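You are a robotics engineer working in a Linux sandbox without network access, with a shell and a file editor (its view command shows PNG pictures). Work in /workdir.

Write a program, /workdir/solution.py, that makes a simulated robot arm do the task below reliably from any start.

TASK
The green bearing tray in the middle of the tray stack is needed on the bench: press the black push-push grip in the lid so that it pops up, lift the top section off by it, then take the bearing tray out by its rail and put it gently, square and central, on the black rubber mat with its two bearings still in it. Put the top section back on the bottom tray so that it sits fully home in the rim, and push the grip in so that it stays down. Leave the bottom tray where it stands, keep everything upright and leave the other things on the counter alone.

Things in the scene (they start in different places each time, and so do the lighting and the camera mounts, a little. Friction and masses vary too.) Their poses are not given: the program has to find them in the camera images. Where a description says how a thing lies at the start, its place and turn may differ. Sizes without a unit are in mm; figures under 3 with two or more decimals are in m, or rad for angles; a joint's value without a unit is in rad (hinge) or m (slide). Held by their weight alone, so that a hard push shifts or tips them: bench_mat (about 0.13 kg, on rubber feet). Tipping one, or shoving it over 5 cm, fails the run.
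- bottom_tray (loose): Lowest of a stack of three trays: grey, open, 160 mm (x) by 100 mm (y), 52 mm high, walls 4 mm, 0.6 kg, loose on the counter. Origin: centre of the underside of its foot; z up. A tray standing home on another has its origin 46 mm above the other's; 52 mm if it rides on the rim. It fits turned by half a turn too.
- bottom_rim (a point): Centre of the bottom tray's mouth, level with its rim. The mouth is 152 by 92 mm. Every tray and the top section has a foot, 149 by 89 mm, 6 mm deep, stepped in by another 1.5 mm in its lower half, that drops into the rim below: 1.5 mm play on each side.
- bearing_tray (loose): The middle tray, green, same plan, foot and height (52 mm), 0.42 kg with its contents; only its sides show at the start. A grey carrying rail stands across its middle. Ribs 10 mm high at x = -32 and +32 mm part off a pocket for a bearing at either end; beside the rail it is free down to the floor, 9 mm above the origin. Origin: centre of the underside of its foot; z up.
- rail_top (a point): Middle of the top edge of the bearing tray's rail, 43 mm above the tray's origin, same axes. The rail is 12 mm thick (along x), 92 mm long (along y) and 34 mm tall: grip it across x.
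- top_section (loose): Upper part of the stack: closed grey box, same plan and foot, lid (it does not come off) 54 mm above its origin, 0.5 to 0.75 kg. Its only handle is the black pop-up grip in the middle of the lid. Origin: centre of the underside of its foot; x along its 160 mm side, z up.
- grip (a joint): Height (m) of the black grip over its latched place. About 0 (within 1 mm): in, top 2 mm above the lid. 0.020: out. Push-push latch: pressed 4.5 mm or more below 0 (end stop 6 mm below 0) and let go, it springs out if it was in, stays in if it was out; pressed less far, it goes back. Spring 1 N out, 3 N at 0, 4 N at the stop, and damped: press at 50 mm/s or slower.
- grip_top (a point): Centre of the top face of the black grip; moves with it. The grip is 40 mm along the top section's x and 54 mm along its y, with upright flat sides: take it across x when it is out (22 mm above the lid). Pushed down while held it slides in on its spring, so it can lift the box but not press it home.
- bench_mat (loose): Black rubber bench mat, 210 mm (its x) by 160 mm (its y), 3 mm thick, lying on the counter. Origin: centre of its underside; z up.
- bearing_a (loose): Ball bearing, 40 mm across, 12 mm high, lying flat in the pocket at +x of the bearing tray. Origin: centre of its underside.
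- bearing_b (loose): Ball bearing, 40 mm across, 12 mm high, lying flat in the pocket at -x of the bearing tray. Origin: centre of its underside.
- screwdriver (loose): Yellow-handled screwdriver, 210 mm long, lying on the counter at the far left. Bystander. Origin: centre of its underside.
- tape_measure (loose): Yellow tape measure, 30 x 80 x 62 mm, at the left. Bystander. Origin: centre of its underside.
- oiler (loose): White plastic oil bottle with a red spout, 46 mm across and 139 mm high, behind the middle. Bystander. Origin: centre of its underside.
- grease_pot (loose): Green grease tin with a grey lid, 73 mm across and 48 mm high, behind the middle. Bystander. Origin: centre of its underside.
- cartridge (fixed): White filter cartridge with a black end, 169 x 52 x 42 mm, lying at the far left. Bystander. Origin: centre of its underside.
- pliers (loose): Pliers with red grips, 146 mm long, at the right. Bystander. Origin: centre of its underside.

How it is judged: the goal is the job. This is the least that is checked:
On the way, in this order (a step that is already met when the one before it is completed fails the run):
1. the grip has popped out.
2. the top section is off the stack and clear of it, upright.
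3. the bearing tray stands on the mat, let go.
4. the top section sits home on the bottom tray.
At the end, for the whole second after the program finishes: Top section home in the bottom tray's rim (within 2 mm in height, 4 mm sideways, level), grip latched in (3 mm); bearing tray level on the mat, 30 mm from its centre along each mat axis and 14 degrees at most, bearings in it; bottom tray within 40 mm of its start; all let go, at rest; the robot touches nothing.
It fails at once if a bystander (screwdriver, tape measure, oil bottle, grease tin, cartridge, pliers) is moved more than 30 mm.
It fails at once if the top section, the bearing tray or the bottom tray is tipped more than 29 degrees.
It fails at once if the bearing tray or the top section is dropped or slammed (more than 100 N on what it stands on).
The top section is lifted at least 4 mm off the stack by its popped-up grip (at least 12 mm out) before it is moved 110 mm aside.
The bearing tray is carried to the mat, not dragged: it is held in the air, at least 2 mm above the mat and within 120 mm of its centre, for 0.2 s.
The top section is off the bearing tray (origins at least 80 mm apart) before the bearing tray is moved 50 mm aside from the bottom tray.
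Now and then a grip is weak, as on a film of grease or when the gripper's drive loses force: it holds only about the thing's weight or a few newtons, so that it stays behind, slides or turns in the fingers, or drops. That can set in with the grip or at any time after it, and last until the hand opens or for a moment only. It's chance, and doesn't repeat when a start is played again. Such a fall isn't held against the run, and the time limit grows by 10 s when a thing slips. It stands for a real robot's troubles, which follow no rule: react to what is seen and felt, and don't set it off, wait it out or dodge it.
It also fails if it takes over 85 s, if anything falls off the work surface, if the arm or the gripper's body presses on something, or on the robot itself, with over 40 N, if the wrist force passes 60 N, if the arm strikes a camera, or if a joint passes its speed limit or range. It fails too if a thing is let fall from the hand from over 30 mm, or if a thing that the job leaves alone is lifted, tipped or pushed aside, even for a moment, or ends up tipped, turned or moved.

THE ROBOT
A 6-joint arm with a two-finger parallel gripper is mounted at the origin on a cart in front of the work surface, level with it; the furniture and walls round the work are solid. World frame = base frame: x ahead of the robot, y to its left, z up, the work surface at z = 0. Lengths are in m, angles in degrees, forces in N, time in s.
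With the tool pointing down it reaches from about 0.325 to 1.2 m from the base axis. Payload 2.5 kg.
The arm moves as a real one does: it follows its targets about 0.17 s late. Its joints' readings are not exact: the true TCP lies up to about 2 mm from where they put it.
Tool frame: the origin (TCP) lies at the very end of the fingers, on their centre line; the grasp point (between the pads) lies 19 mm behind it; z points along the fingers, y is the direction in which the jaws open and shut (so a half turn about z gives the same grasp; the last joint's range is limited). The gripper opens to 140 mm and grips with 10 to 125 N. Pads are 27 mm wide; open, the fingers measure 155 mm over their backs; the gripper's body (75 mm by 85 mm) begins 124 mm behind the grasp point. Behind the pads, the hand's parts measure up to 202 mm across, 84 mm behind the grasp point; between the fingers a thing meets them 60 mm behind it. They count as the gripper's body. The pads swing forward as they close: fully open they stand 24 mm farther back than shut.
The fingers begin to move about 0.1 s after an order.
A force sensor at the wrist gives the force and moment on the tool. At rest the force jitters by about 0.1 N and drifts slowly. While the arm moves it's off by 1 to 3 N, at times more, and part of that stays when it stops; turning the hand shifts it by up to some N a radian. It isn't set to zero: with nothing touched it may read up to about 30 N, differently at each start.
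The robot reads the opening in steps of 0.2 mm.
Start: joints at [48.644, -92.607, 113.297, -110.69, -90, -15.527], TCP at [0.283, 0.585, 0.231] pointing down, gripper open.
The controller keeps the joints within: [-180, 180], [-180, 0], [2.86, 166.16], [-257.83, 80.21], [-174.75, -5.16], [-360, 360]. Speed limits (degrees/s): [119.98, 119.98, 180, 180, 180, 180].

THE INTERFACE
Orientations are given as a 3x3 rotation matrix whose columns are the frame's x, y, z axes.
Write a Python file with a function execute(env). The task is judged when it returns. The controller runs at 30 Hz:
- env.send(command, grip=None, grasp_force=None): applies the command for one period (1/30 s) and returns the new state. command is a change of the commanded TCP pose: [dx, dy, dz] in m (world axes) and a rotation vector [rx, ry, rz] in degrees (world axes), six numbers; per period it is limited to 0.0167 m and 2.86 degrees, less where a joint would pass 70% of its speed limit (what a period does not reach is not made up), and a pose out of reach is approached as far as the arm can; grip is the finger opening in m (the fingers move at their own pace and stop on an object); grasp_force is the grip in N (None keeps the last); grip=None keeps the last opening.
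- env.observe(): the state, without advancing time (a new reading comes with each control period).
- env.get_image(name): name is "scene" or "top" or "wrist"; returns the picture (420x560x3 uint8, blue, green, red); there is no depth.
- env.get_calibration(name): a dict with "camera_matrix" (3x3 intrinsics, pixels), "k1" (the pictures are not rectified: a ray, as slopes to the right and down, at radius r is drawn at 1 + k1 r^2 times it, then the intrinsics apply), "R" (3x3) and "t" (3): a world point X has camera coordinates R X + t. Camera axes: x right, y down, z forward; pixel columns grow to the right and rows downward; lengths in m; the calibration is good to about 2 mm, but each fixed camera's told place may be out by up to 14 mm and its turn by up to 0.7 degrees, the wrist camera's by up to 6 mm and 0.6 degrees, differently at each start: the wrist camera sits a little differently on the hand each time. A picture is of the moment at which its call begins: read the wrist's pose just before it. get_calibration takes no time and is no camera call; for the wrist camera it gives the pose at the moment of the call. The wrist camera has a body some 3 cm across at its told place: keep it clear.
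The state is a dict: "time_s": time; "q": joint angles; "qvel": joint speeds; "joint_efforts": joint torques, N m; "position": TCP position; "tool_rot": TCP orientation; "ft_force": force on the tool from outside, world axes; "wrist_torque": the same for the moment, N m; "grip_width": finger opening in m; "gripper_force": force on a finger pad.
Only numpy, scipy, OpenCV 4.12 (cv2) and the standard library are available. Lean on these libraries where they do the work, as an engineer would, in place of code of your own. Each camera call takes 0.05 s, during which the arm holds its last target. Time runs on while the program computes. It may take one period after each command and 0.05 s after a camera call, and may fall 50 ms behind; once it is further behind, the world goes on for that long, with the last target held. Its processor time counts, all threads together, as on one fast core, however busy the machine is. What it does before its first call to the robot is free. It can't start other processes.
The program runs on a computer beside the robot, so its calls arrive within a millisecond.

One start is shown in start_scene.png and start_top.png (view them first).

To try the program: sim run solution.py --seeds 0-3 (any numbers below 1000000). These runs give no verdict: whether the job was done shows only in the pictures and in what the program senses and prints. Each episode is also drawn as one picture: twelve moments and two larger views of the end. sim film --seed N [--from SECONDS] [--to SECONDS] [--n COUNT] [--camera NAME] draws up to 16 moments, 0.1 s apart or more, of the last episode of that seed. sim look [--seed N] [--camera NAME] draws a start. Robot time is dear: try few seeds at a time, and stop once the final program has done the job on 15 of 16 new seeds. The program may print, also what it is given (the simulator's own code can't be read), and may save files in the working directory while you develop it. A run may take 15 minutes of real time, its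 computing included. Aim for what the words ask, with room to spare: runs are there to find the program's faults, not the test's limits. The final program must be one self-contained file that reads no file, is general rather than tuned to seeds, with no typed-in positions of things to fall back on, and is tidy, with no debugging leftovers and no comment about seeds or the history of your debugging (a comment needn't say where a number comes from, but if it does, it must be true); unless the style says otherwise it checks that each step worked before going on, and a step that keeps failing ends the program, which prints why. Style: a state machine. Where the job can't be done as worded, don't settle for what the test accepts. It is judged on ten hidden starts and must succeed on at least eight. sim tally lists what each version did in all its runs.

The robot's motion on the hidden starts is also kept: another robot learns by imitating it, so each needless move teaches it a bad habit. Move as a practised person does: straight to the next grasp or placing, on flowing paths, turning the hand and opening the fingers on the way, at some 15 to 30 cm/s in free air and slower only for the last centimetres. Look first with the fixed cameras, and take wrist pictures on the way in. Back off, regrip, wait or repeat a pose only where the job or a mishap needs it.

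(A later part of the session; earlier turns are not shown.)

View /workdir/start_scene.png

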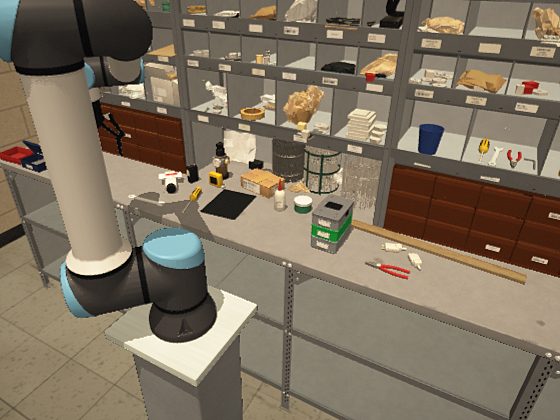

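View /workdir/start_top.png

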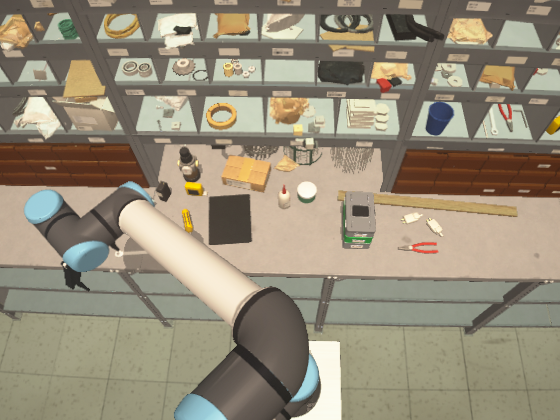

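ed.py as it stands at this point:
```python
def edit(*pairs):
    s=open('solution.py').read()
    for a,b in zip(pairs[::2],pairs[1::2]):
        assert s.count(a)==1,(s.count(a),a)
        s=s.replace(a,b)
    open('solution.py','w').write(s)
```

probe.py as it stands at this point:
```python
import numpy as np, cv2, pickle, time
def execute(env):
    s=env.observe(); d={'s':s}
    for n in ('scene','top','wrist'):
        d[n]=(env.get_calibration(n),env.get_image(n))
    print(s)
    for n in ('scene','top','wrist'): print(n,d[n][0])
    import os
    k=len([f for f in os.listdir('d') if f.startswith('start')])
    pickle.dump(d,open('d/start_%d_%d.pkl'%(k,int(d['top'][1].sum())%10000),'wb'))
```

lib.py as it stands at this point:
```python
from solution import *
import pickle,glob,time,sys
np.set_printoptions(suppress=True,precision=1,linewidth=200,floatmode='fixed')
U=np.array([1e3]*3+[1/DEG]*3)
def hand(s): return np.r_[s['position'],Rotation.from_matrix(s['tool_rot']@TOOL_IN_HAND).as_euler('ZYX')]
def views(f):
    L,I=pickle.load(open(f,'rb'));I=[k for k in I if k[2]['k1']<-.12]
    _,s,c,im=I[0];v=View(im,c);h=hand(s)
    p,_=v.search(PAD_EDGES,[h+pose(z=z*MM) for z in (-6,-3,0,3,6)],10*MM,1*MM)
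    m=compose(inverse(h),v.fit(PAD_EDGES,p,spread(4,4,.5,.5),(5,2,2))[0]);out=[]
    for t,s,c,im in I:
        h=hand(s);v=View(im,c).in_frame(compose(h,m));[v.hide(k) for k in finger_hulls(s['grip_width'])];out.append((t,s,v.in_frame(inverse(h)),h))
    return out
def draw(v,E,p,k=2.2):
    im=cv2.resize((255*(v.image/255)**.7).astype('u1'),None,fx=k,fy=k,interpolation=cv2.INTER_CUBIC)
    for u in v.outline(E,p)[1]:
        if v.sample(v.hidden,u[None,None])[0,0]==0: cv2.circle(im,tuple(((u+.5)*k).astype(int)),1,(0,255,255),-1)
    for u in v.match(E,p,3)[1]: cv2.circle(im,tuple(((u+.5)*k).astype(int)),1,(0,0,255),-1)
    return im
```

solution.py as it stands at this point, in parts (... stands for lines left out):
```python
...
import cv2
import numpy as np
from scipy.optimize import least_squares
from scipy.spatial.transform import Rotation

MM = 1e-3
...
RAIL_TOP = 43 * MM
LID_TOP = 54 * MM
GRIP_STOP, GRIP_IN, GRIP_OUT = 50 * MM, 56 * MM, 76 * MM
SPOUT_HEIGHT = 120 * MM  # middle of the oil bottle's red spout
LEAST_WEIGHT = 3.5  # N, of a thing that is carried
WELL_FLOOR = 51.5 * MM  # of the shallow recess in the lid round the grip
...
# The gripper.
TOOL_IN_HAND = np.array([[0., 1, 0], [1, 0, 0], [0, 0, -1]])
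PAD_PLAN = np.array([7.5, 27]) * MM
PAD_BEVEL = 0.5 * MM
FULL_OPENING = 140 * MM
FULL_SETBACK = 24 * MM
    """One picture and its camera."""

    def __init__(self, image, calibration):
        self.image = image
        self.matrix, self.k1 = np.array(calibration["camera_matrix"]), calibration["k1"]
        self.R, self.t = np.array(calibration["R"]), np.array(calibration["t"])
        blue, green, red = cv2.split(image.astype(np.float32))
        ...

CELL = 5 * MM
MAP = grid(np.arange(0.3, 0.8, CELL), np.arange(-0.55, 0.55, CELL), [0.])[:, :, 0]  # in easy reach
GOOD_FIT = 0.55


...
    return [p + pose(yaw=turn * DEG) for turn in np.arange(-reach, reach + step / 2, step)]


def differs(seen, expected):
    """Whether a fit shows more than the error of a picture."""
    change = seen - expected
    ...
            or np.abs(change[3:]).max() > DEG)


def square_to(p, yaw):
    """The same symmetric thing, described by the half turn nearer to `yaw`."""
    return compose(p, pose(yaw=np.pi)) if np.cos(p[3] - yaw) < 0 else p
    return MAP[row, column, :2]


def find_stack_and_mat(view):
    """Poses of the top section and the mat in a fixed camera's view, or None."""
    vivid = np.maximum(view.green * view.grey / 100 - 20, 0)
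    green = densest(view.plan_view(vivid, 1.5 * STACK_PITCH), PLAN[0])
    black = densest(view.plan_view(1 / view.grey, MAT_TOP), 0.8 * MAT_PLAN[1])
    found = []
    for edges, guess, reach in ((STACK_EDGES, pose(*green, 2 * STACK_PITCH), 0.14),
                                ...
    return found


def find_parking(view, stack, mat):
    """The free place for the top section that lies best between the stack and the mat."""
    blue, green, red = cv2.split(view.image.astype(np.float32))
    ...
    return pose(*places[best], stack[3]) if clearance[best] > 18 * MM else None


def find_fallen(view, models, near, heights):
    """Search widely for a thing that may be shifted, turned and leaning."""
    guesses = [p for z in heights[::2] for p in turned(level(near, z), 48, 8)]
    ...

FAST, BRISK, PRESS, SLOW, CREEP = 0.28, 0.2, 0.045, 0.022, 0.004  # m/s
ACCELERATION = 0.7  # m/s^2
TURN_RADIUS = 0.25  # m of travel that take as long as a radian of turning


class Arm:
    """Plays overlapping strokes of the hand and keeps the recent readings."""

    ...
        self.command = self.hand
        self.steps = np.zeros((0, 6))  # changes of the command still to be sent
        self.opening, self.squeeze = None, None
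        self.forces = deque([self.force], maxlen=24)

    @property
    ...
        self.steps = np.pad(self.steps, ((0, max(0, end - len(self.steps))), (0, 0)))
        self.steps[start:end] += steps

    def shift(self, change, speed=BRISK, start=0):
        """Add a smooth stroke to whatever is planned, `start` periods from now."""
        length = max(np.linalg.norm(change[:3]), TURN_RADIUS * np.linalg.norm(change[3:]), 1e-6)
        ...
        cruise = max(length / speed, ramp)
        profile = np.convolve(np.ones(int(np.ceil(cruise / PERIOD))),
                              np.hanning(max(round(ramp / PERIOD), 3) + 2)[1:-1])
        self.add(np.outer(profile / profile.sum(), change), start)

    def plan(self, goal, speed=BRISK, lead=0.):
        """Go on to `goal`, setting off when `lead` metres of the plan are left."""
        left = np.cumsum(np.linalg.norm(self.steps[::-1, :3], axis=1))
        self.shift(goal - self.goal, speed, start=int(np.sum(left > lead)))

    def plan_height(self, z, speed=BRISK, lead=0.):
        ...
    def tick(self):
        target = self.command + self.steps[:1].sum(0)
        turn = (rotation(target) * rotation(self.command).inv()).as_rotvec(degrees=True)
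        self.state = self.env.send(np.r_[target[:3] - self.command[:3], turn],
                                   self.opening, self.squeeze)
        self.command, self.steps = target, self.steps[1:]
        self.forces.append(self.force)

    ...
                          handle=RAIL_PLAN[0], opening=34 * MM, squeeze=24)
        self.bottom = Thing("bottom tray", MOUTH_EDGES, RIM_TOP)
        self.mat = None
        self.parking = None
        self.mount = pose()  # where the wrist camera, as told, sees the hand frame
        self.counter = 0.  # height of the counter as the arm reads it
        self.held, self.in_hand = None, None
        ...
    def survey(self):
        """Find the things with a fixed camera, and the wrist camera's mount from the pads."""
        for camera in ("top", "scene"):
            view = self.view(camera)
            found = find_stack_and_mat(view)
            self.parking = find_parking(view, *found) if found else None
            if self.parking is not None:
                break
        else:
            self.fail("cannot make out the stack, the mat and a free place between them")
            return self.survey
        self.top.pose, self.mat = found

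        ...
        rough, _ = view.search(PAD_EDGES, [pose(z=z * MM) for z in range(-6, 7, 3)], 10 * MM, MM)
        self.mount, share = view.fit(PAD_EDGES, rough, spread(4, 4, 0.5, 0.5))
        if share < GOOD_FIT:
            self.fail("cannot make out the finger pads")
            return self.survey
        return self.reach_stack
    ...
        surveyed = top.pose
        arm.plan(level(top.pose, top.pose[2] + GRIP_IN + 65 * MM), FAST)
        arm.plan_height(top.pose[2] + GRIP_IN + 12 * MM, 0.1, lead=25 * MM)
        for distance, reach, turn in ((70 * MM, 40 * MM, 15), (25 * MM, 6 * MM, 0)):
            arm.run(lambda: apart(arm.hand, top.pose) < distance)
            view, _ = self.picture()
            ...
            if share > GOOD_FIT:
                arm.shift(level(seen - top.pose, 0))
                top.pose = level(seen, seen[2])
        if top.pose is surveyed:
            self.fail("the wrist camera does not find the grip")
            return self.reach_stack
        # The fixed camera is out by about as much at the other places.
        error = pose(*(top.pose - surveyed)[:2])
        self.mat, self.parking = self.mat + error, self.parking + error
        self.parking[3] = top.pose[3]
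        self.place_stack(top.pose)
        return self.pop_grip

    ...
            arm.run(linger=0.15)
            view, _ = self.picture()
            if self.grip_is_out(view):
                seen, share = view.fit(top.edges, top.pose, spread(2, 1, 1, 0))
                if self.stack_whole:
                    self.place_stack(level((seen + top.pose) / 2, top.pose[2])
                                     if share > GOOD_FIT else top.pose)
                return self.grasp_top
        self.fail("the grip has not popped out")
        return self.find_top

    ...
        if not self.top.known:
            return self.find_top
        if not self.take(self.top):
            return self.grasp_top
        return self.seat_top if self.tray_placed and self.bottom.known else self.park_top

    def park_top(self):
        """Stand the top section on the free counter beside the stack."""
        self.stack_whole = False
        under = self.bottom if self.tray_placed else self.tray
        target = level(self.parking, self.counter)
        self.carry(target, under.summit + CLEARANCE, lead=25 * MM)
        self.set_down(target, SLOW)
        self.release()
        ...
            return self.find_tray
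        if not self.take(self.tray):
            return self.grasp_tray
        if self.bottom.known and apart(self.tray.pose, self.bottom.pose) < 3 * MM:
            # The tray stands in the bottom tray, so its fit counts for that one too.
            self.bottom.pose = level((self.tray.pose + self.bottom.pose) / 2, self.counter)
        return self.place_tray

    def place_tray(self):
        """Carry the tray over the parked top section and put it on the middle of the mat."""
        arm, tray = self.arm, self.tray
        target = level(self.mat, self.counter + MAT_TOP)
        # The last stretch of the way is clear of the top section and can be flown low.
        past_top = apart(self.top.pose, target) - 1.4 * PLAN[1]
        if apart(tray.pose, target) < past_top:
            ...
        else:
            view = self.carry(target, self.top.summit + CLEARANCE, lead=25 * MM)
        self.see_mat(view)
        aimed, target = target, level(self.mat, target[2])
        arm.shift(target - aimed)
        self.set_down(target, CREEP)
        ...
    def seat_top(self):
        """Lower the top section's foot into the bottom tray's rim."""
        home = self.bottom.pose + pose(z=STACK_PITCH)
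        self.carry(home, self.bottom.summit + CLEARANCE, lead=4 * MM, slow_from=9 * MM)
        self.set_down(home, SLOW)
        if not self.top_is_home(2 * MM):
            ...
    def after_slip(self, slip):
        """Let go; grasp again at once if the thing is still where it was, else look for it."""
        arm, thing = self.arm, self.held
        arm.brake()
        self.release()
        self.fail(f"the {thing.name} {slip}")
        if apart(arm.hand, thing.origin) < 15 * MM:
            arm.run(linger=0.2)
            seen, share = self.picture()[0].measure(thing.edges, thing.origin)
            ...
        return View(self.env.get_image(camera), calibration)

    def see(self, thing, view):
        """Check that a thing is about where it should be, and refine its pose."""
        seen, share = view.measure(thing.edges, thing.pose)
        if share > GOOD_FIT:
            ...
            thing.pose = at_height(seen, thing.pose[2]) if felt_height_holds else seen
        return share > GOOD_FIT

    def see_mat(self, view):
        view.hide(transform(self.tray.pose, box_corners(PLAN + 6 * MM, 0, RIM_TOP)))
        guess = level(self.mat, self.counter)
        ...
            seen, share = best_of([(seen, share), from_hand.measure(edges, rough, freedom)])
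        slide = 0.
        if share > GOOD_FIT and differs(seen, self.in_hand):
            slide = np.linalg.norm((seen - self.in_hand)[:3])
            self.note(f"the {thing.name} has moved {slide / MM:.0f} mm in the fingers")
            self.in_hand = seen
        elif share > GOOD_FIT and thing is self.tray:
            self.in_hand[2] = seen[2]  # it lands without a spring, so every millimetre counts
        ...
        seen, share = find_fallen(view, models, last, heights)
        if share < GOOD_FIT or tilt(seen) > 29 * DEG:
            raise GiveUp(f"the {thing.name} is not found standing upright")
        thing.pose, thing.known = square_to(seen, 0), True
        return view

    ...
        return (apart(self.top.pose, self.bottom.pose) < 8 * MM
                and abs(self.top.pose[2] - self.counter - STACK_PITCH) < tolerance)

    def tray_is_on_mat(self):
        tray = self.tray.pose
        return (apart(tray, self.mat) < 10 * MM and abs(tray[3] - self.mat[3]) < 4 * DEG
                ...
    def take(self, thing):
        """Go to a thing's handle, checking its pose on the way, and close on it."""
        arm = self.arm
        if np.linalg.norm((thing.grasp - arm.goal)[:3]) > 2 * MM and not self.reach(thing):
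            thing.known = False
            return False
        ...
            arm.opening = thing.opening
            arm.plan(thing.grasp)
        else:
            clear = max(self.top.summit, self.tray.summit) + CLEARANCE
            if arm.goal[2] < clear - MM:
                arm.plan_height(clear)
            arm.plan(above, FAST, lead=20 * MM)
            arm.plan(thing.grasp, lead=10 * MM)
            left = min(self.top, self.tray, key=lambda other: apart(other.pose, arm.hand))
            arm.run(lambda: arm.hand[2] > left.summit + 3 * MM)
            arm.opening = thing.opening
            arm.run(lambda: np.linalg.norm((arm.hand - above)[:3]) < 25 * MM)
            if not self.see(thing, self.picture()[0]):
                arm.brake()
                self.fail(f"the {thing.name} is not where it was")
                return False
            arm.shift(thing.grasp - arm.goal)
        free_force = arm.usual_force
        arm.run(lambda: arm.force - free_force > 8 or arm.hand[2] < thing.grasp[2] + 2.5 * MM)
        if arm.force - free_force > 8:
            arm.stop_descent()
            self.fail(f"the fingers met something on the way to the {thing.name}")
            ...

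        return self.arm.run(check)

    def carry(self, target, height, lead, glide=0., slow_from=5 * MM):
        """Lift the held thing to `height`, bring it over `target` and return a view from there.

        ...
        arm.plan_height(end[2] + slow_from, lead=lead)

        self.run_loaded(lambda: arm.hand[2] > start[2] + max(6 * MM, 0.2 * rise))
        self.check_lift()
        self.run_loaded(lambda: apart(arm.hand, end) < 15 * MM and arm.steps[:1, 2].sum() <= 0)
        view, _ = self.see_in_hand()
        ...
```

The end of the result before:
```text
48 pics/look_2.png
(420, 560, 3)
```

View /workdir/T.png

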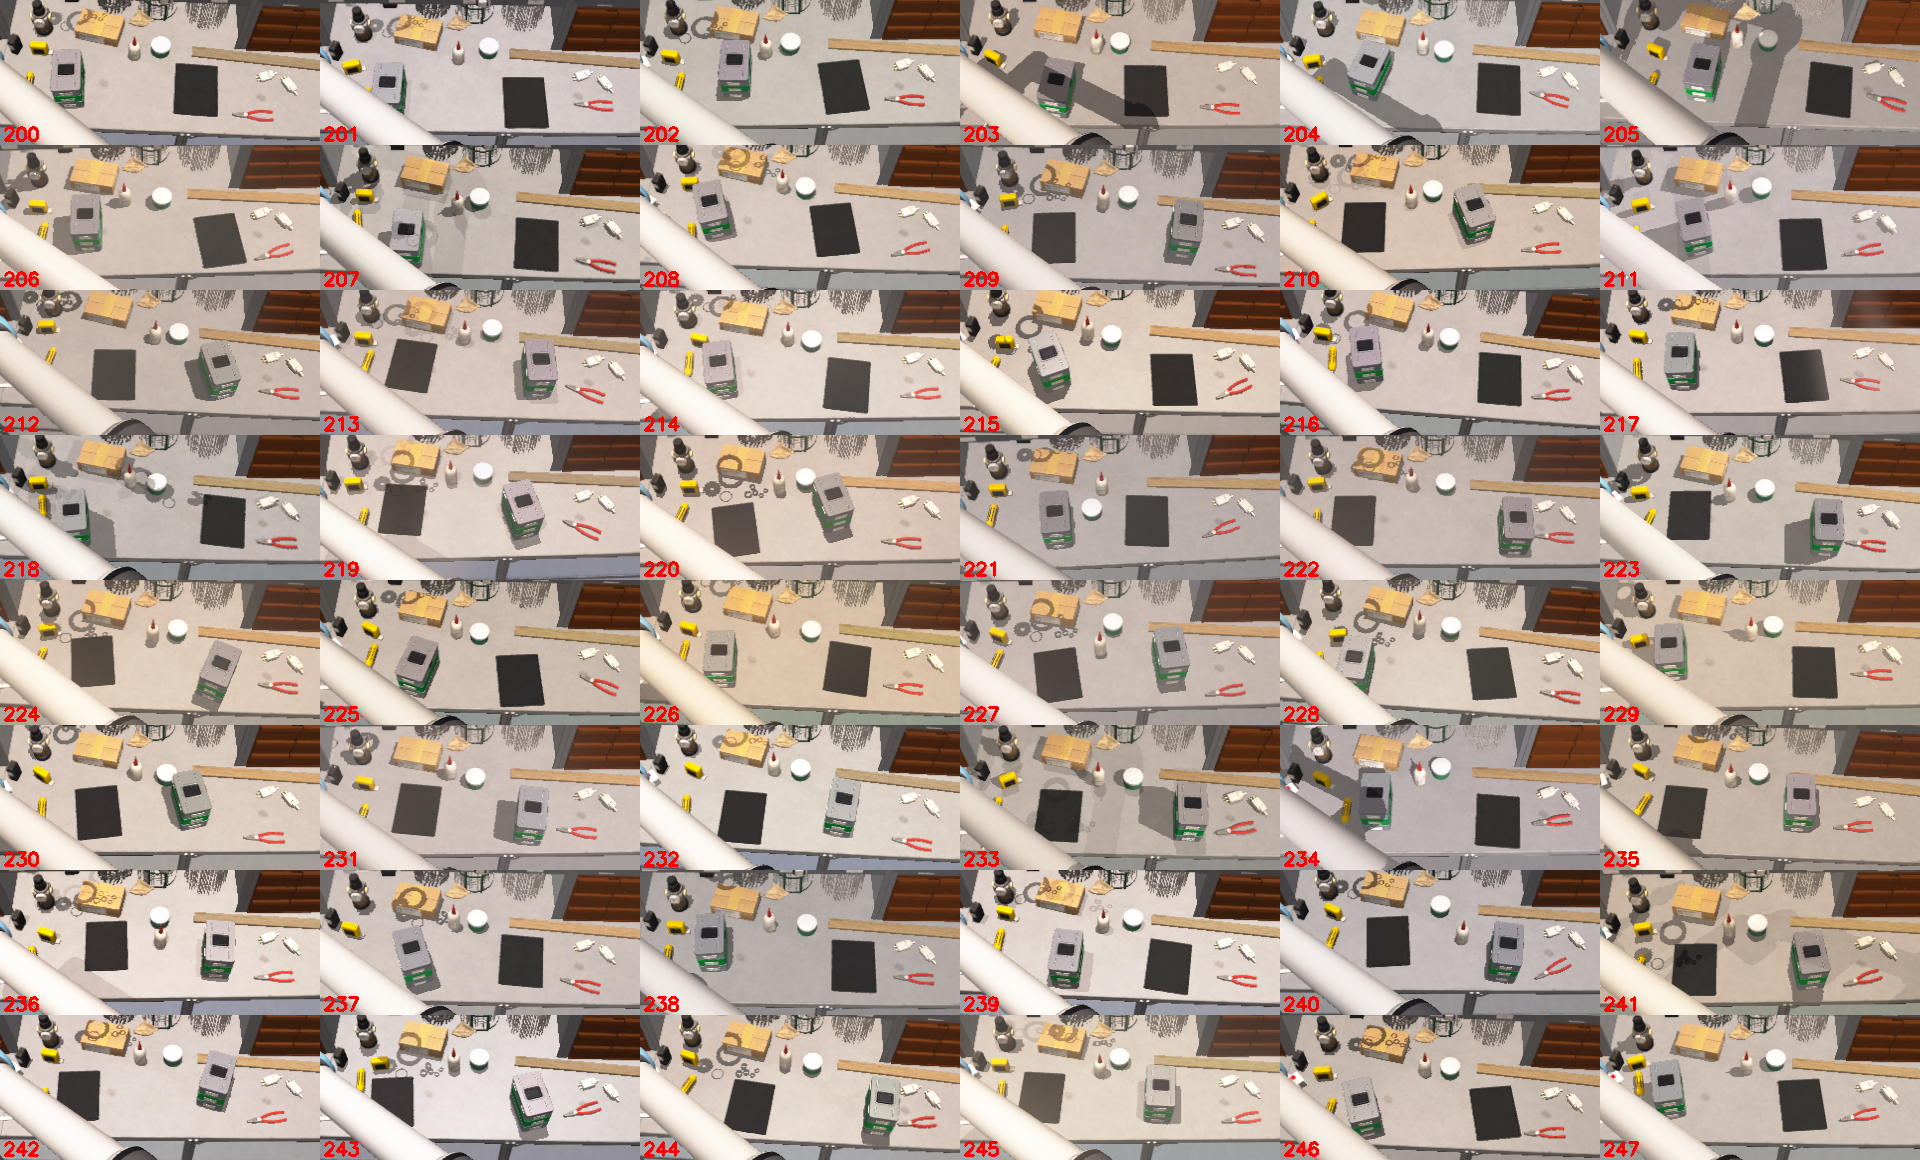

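```bash
cd /workdir; cp solution.py sol_v1.txt; python3 - <<'E'
from ed import edit
s=open('solution.py').read()
def between(a,b): i=s.index(a); return s[i:s.index(b,i)]
edit(between("SPOUT_HEIGHT =","LEAST_W"),'''OILER_RADIUS, OILER_TOP, SPOUT_MIDDLE = 23 * MM, 139 * MM, 116 * MM
TIN_RADIUS, TIN_TOP = 36.5 * MM, 48 * MM
CLUTTER_TOP = 62 * MM  # the tallest of the other bystanders
''',
between("def differs(","def square_to("),'''def differs(seen, expected, smear=0.):
    """Whether a fit shows more than the error of a picture that motion smears by `smear`."""
    change = seen - expected
    return (apart(seen, expected) > 1.5 * MM + smear or abs(change[2]) > 2.5 * MM + smear
            or np.abs(change[3:]).max() > DEG + smear / PLAN[0])


''',
"def find_stack_and_mat(view):",'''def white_balanced(view):
    """A fixed camera's view with the colour of the light taken out of the grey counter."""
    counter = np.median(view.plan_view(view.image, 0), axis=(0, 1))
    return View(view.image * (counter.mean() / counter).astype(np.float32), view.calibration)


def find_stack_and_mat(view):''',
"        self.image = image\n","        self.image, self.calibration = image, calibration\n",
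"view.plan_view(1 / view.grey, MAT_TOP)","view.plan_view(1 / (view.image.max(2) + 30), MAT_TOP)",
between("def find_parking(","def find_fallen("),'''def blobs(mask):
    """The connected patches of a mask over MAP, each as its points."""
    count, labels = cv2.connectedComponents(cv2.dilate(mask.astype(np.uint8), None))
    return [MAP[mask & (labels == label)] for label in range(1, count)]


def disc(centre, radius, z):
    return MAP[np.linalg.norm(MAP[..., :2] - centre[:2], axis=2) <= radius] + UP * z


def slab(p, plan, z):
    """Points that cover a thing's plan at height z."""
    axes = [np.linspace(-side / 2, side / 2, int(side / (10 * MM)) + 1) for side in plan]
    return transform(level(p, z), grid(*axes, [0.]).reshape(-1, 3))


def find_clutter(view, stack):
    """Points on top of the bystanders, which are told from shadows by their colours."""
    view.hide(transform(stack, box_corners(PLAN + 16 * MM, -2 * STACK_PITCH, GRIP_IN)))
    blue, green, red = cv2.split(view.image)

    def shows(layer, z, threshold):
        return view.plan_view(layer / view.grey * (view.hidden == 0), z) > threshold

    redness = red - np.maximum(blue, green)
    spouts = [blob.mean(0) for blob in blobs(shows(redness, SPOUT_MIDDLE, 0.25))
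              if len(blob) > 2 and np.ptp(blob, axis=0).max() < 55 * MM]
    clutter = [disc(spout, OILER_RADIUS, OILER_TOP) for spout in spouts]
    for blob in blobs(shows(green - np.maximum(blue, red), TIN_TOP / 3, 0.08)):
        if len(blob) > 12:  # the tin shows only the green wall that faces the camera
            sight = (blob.mean(0) - view.eye)[:2]
            centre = blob.mean(0)[:2] + 0.8 * TIN_RADIUS * sight / np.linalg.norm(sight)
            clutter.append(disc(centre, TIN_RADIUS, TIN_TOP))
    clutter.append(MAP[shows(red - blue, CLUTTER_TOP / 3, 0.3)] + UP * CLUTTER_TOP)
    return np.concatenate(clutter)


def find_parking(view, stack, mat, clutter):
    """The best free place for the top section between the stack and the mat, or None."""
    # The counter's front edge is the long step from dark to bright nearest to the things.
    grey = np.log(view.plan_view(view.grey, 0))
    steps = np.median(grey[2:] - grey[:-2], axis=1)[MAP[1:-1, 0, 0] < min(stack[0], mat[0])]
    front = np.flatnonzero(steps > 0.6 * steps.max())[-1]
    taken = np.concatenate([MAP[:max(front - 1, 1)].reshape(-1, 3), clutter, slab(stack, PLAN, 0),
                            slab(mat, MAT_PLAN - 24 * MM, 0)])

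    def cells(points):
        return (points[..., :2] - MAP[0, 0, :2]) / CELL

    free = np.ones(MAP.shape[:2], np.uint8)
    free[tuple(np.clip(cells(taken).round().astype(int), 0, np.array(free.shape) - 1).T)] = 0
    free[-1] = 0
    room = cv2.distanceTransform(free, cv2.DIST_L2, 5) * CELL
    places = MAP[((MAP[..., 1] - stack[1]) * (MAP[..., 1] - mat[1]) < 0) & (room > PLAN[1] / 2)]
    if not len(places):
        return None
    # A short way that leads over nothing tall, and little turning, are worth some room.
    cost = (0.06 * np.linalg.norm(places[:, :2] - stack[:2], axis=1)
            + 0.02 * np.linalg.norm(places[:, :2] - mat[:2], axis=1))
    tall = KDTree(clutter[clutter[:, 2] > CLUTTER_TOP, :2])
    cost += 8 * MM * (tall.query(np.linspace(stack[:2], places[:, :2], 6))[0].min(0) < 70 * MM)
    choices = []
    for heading in turned(pose(yaw=stack[3]), 90, 15):
        footprints = cells(places[:, None] + slab(heading, PLAN, 0))
        clearance = view.sample(room, footprints[..., ::-1]).min(1)
        merit = np.minimum(clearance, 40 * MM) - cost - 6 * MM * abs(heading[3] - stack[3])
        best = merit.argmax()
        if clearance[best] > 12 * MM:
            choices.append((heading + pose(*places[best]), merit[best]))
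    return best_of(choices)[0] if choices else None


''',
"from scipy.spatial.transform","from scipy.spatial import KDTree\nfrom scipy.spatial.transform",
"class Arm:",'''def find_route(obstacles, start, end, plan):
    """The way for something of this plan: straight, or bowed if it can then stay much lower.

    Returns the bow and the height of the obstacles under each of some even steps.
    """
    share = np.linspace(0, 1, 40)[:, None]
    middle = (start[:2] + end[:2]) / 2
    obstacles = obstacles[np.all(np.abs(obstacles[:, :2] - middle) < abs(end[:2] - middle) + 0.16, 1)]
    routes = []
    for bow in (0, -20 * MM, -45 * MM):
        way = start + share * (end - start) + np.sin(np.pi * share) * pose(x=bow)
        x, y = (obstacles[:, :2] - way[:, None, :2]).transpose(2, 0, 1)
        local = (x + 1j * y) * np.exp(-1j * way[:, 3:4])
        under = ((np.abs(local.real) < plan[0] / 2 + SIDE_ROOM)
                 & (np.abs(local.imag) < plan[1] / 2 + SIDE_ROOM))
        heights = np.max(under * obstacles[:, 2], axis=1, initial=0)
        routes.append(((pose(x=bow), heights), -heights.max() - 0.7 * abs(bow)))
    return best_of(routes)[0]


class Arm:''',
"TURN_RADIUS =","SIDE_ROOM = 20 * MM\nTURN_RADIUS =",
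"def shift(self, change, speed=BRISK, start=0):","def shift(self, change, speed=BRISK, start=0, bow=pose()):",
"        self.add(np.outer(profile / profile.sum(), change), start)","""        share = np.r_[0, profile.cumsum()][:, None] / profile.sum()
        self.add(np.diff(share * change + np.sin(np.pi * share) * bow, axis=0), start)""",
"def plan(self, goal, speed=BRISK, lead=0.):","def plan(self, goal, speed=BRISK, lead=0., bow=pose()):",
"start=int(np.sum(left > lead)))","int(np.sum(left > lead)), bow)",
"        self.parking = None\n","        self.clutter = None\n        self.parking = None\n",
between("            view = self.view(camera)","        else:\n            self.fail(\"cannot make"),'''            view = white_balanced(self.view(camera))
            found = find_stack_and_mat(view)
            if found:
                self.clutter = find_clutter(view, found[0])
                self.parking = find_parking(view, *found, self.clutter)
                if self.parking is not None:
                    break
''',
between("        for distance, reach, turn in","        if top.pose is surveyed"),'''        for distance in (70 * MM, 22 * MM):
            arm.run(lambda: apart(arm.hand, top.pose) < distance)
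            view, _ = self.picture()
            reach, turn = (44 * MM, 15) if top.pose is surveyed else (10 * MM, 0)
            rough, _ = view.search(TOP_IN_EDGES[::2], turned(top.pose, turn, 5), reach, 2 * MM)
            seen, _ = view.fit(TOP_IN_EDGES, rough, spread(3, 0, 3, 0))
            if view.search(grip_edges(GRIP_IN), [seen], 2 * MM, 2 * MM)[1] > 0.6:
                arm.shift(seen - top.pose)
                top.pose = seen
''',
"""            self.fail("the wrist camera does not find the grip")
""","""            arm.brake()
            arm.run()
            self.fail("the wrist camera does not find the grip")
""",
"        self.parking[3] = top.pose[3]\n","        self.clutter += error[:3]\n        self.parking[3] += top.pose[3] - surveyed[3]\n",
between("                seen, share = view.fit(top.edges","                return self.grasp_top\n        self.fail(\"the grip has not p"),'''                # The hand is at rest, so this picture is the sharpest of the stack.
                seen, share = view.fit(top.edges, top.pose, spread(3, 1, 2, 0), (9, 5, 3, 2))
                if self.stack_whole:
                    self.place_stack(level(seen, top.pose[2]) if share > GOOD_FIT else top.pose)
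''',
"        under = self.bottom if self.tray_placed else self.tray\n","",
"self.carry(target, under.summit + CLEARANCE, lead=25 * MM)","self.carry(target)",
between("        if self.bottom.known and apart(self.tray","        return self.place_tray"),'''        if apart(self.tray.pose, self.bottom.pose) > 2 * MM and self.tray_is_in_stack():
            self.bottom.known = False
''',
"    def tray_is_on_mat(",'''    def tray_is_in_stack(self):
        return abs(self.tray.pose[2] - self.counter - STACK_PITCH) < 4 * MM

    def tray_is_on_mat(''',
between("        # The last stretch of the way","        aimed, target ="),"        self.see_mat(self.carry(target))\n",
"self.carry(home, self.bottom.summit + CLEARANCE, lead=4 * MM, slow_from=9 * MM)","self.carry(home, lead=4 * MM, slow_from=9 * MM)",
between('        """Check that a thing is about',"    def see_mat("),'''        """Check from the moving hand that a thing is in its place; follow it if it has moved."""
        rough, _ = view.search(thing.edges, [thing.pose], 6 * MM, 1.5 * MM)
        seen, share = view.measure(thing.edges, rough)
        if share > GOOD_FIT and differs(seen, thing.pose, self.arm.speed * EXPOSURE):
            thing.pose = seen
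        return share > 0.7 * GOOD_FIT

''',
"GOOD_FIT = 0.55","GOOD_FIT = 0.55  # share of the edges in sight\nEXPOSURE = 0.03  # s, allowed for motion blur",
"        self.forces = deque(","        self.speed = 0.\n        self.forces = deque(",
"""        self.state = self.env.send(np.r_[target[:3] - self.command[:3], turn],
                                   self.opening, self.squeeze)
""","""        before = self.env.observe()["position"]
        self.state = self.env.send(np.r_[target[:3] - self.command[:3], turn],
                                   self.opening, self.squeeze)
        self.speed = np.linalg.norm(self.state["position"] - before) / PERIOD
""",
"""            slide = np.linalg.norm((seen - self.in_hand)[:3])
            self.note(f"the {thing.name} has moved {slide / MM:.0f} mm in the fingers")
""","""            change = seen - self.in_hand
            slide = abs(change[5]) * PLAN[1] / 2 - change[2]  # of its lower side
            self.note(f"the {thing.name} sits {np.linalg.norm(change[:3]) / MM:.0f} mm and "
                      f"{tilt(change) / DEG:.0f} degrees off in the fingers")
""",
"square_to(seen, 0), True","square_to(seen, last[3]), True",
between("            clear = max(self.top.summit, self.tray","            left = min("),'''            self.plan_flight(above, above[2], FINGERS_PLAN, hang=0.)
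            arm.plan(thing.grasp, lead=10 * MM)
''',
"np.linalg.norm((arm.hand - above)[:3]) < 25 * MM)","apart(arm.hand, above) < 20 * MM)",
"        arm.run(lambda: arm.force - free_force > 8 or arm.hand[2] < thing.grasp[2] + 2.5 * MM)","""        arm.run(lambda: arm.force - free_force > 8
                or (arm.hand[2] < thing.grasp[2] + 2.5 * MM and apart(arm.hand, thing.grasp) < MM))""",
"arm.goal)[:3]) > 2 * MM and","arm.goal)[:3]) > MM / 2 and",
"PAD_BEVEL =","FINGERS_PLAN = np.array([110, 45]) * MM  # of the half-open fingers, low down\nPAD_BEVEL =",
between("    def carry(","        self.check_lift()"),'''    def plan_flight(self, end, low, plan, hang):
        """Plan up and across to over `end`, clear of all things by a body that hangs below the TCP.

        Where a long last stretch is free, the hand sinks there to the height `low`.
        """
        arm = self.arm
        things = [slab(thing.pose, PLAN, thing.summit + tilt(thing.pose) * PLAN[1] / 2)
                  for thing in (self.top, self.tray, self.bottom) if thing is not self.held]
        bow, heights = find_route(np.concatenate([self.clutter, *things]), arm.goal, end, plan)
        heights = heights + CLEARANCE + hang
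        cruise, low = heights.max(), max(low, heights[-1])
        free_stretch = apart(arm.goal, end) * np.argmax(heights[::-1] > low) / len(heights)
        if cruise > arm.goal[2]:
            arm.shift(pose(z=cruise - arm.goal[2]))
        lead = np.clip(0.3 * (cruise - arm.hand[2]), 6 * MM, 20 * MM)
        arm.plan(at_height(end, cruise), FAST, lead, bow)
        if free_stretch > 80 * MM:
            arm.plan_height(low, 0.14, lead=free_stretch)

    def carry(self, target, lead=25 * MM, slow_from=5 * MM):
        """Bring the held thing over `target` and return a wrist view from there.

        For the last `lead` of the way it already sinks to `slow_from` above the target.
        """
        arm, start = self.arm, self.arm.hand
        end = compose(target, inverse(self.in_hand))
        low = end[2] + 1.4 * CLEARANCE
        self.plan_flight(end, low, PLAN, hang=tilt(self.held.pose) * PLAN[1] / 2 - self.in_hand[2])
        rise = np.maximum(arm.steps[:, 2], 0).sum()
        arm.plan_height(end[2] + slow_from, lead=lead if arm.goal[2] > low + MM else 4 * MM)

        self.run_loaded(lambda: arm.hand[2] > start[2] + np.clip(0.2 * rise, 6 * MM, 12 * MM))
''')
E
for s in 218 221 226 227 236 240; do sim run probe.py --seeds $s >/dev/null; done
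cat > t11.py <<'E'
from lib import *
import os
D=[pickle.load(open(f,'rb')) for f in sorted(glob.glob('d/start*'),key=os.path.getmtime)]
ref=D[1]['top'];g=lambda im:cv2.cvtColor(im,6);sift=cv2.SIFT_create();k0,d0=sift.detectAndCompute(g(ref[1]),None)
def approx(im):
    k,d=sift.detectAndCompute(g(im),None);m=cv2.BFMatcher(crossCheck=True).match(d,d0)
    H,_=cv2.estimateAffinePartial2D(np.float32([k[a.queryIdx].pt for a in m]),np.float32([k0[a.trainIdx].pt for a in m]))
    return ref[0],cv2.warpAffine(im,H,(560,420),flags=cv2.INTER_LANCZOS4,borderMode=1)
def go(c,im0,k):
    t=time.time();v=white_balanced(View(im0,c));r=find_stack_and_mat(v);im=cv2.resize(im0,None,fx=k,fy=k)
    if r:
        cl=find_clutter(v,r[0]);p=find_parking(v,*r,cl)
        for q in cl: cv2.circle(im,tuple(((v.project(q*[1,1,0])+.5)*k).astype(int)),0,(255,0,255) if q[2]>.1 else (0,160,0) if q[2]<.05 else (255,0,0),-1)
        for E,q in((STACK_EDGES,r[0]),(MAT_EDGES,r[1]),(rectangle(PLAN,0,0,.005,face=None),p)):
            if q is not None:
                for u in v.outline(E,q)[1]: cv2.circle(im,tuple(((u+.5)*k).astype(int)),0,(0,0,255),-1)
        b,h=find_route(cl,r[0],r[1],PLAN)
        cv2.putText(im,'%.0f %.0f %.2fs'%(b[0]*1e3,h.max()*1e3,time.time()-t),(int(175*k),int(285*k)),0,.5,(255,0,0),2)
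    return im[int(160*k):int(290*k),int(170*k):int(430*k)]
R=[go(*d['top'],2.4) for d in D];cv2.imwrite('T.png',np.vstack([np.hstack(R[i:i+3]) for i in range(0,15,3)]))
R=[go(*approx(cv2.imread('pics/look_%d.png'%i)),1.3) for i in range(2,50)];cv2.imwrite('S.png',np.vstack([np.hstack(R[i:i+6]) for i in range(0,48,6)]))
for d in D:
    r=find_stack_and_mat(white_balanced(View(d['scene'][1],d['scene'][0])));print(r and [(k*U)[[0,1,3]] for k in r])
E
python3 t11.py
```

View /workdir/T.png

View /workdir/S.png

```text
[array([594.2, 147.6, -24.2]), array([ 506.4, -198.4,    3.2])]
[array([ 546.7, -187.4,   10.3]), array([574.4, 223.7,  -1.8])]
[array([ 549.0, -244.8,    3.7]), array([504.8, 250.7,  -5.5])]
[array([574.0, 173.0,  -8.3]), array([ 529.1, -185.8,   -5.5])]
[array([564.4, 262.3, -12.7]), array([ 516.5, -225.7,   -8.0])]
[array([ 542.1, -242.9,   18.7]), array([524.1, 294.4,  -7.4])]
[array([576.9, 273.9,  10.6]), array([ 534.4, -221.5,   -2.7])]
[array([ 515.5, -245.2,  -15.2]), array([504.3, 204.7,   4.8])]
[array([517.3, 173.7,  13.7]), array([ 529.4, -204.6,    8.6])]
[array([506.1, 293.6,   7.5]), array([ 544.6, -257.4,   -6.7])]
[array([570.4, 187.5,   3.5]), array([ 585.0, -150.2,   -4.7])]
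[array([570.5, 284.0,   1.8]), array([ 575.4, -196.6,   -8.5])]
[array([ 516.4, -237.8,    7.6]), array([484.6, 155.7,   7.4])]
[array([ 562.3, -229.7,   -5.8]), array([623.8, 180.4,   1.3])]
[array([ 495.9, -229.4,   -7.7]), array([576.4, 188.1,   4.0])]
```

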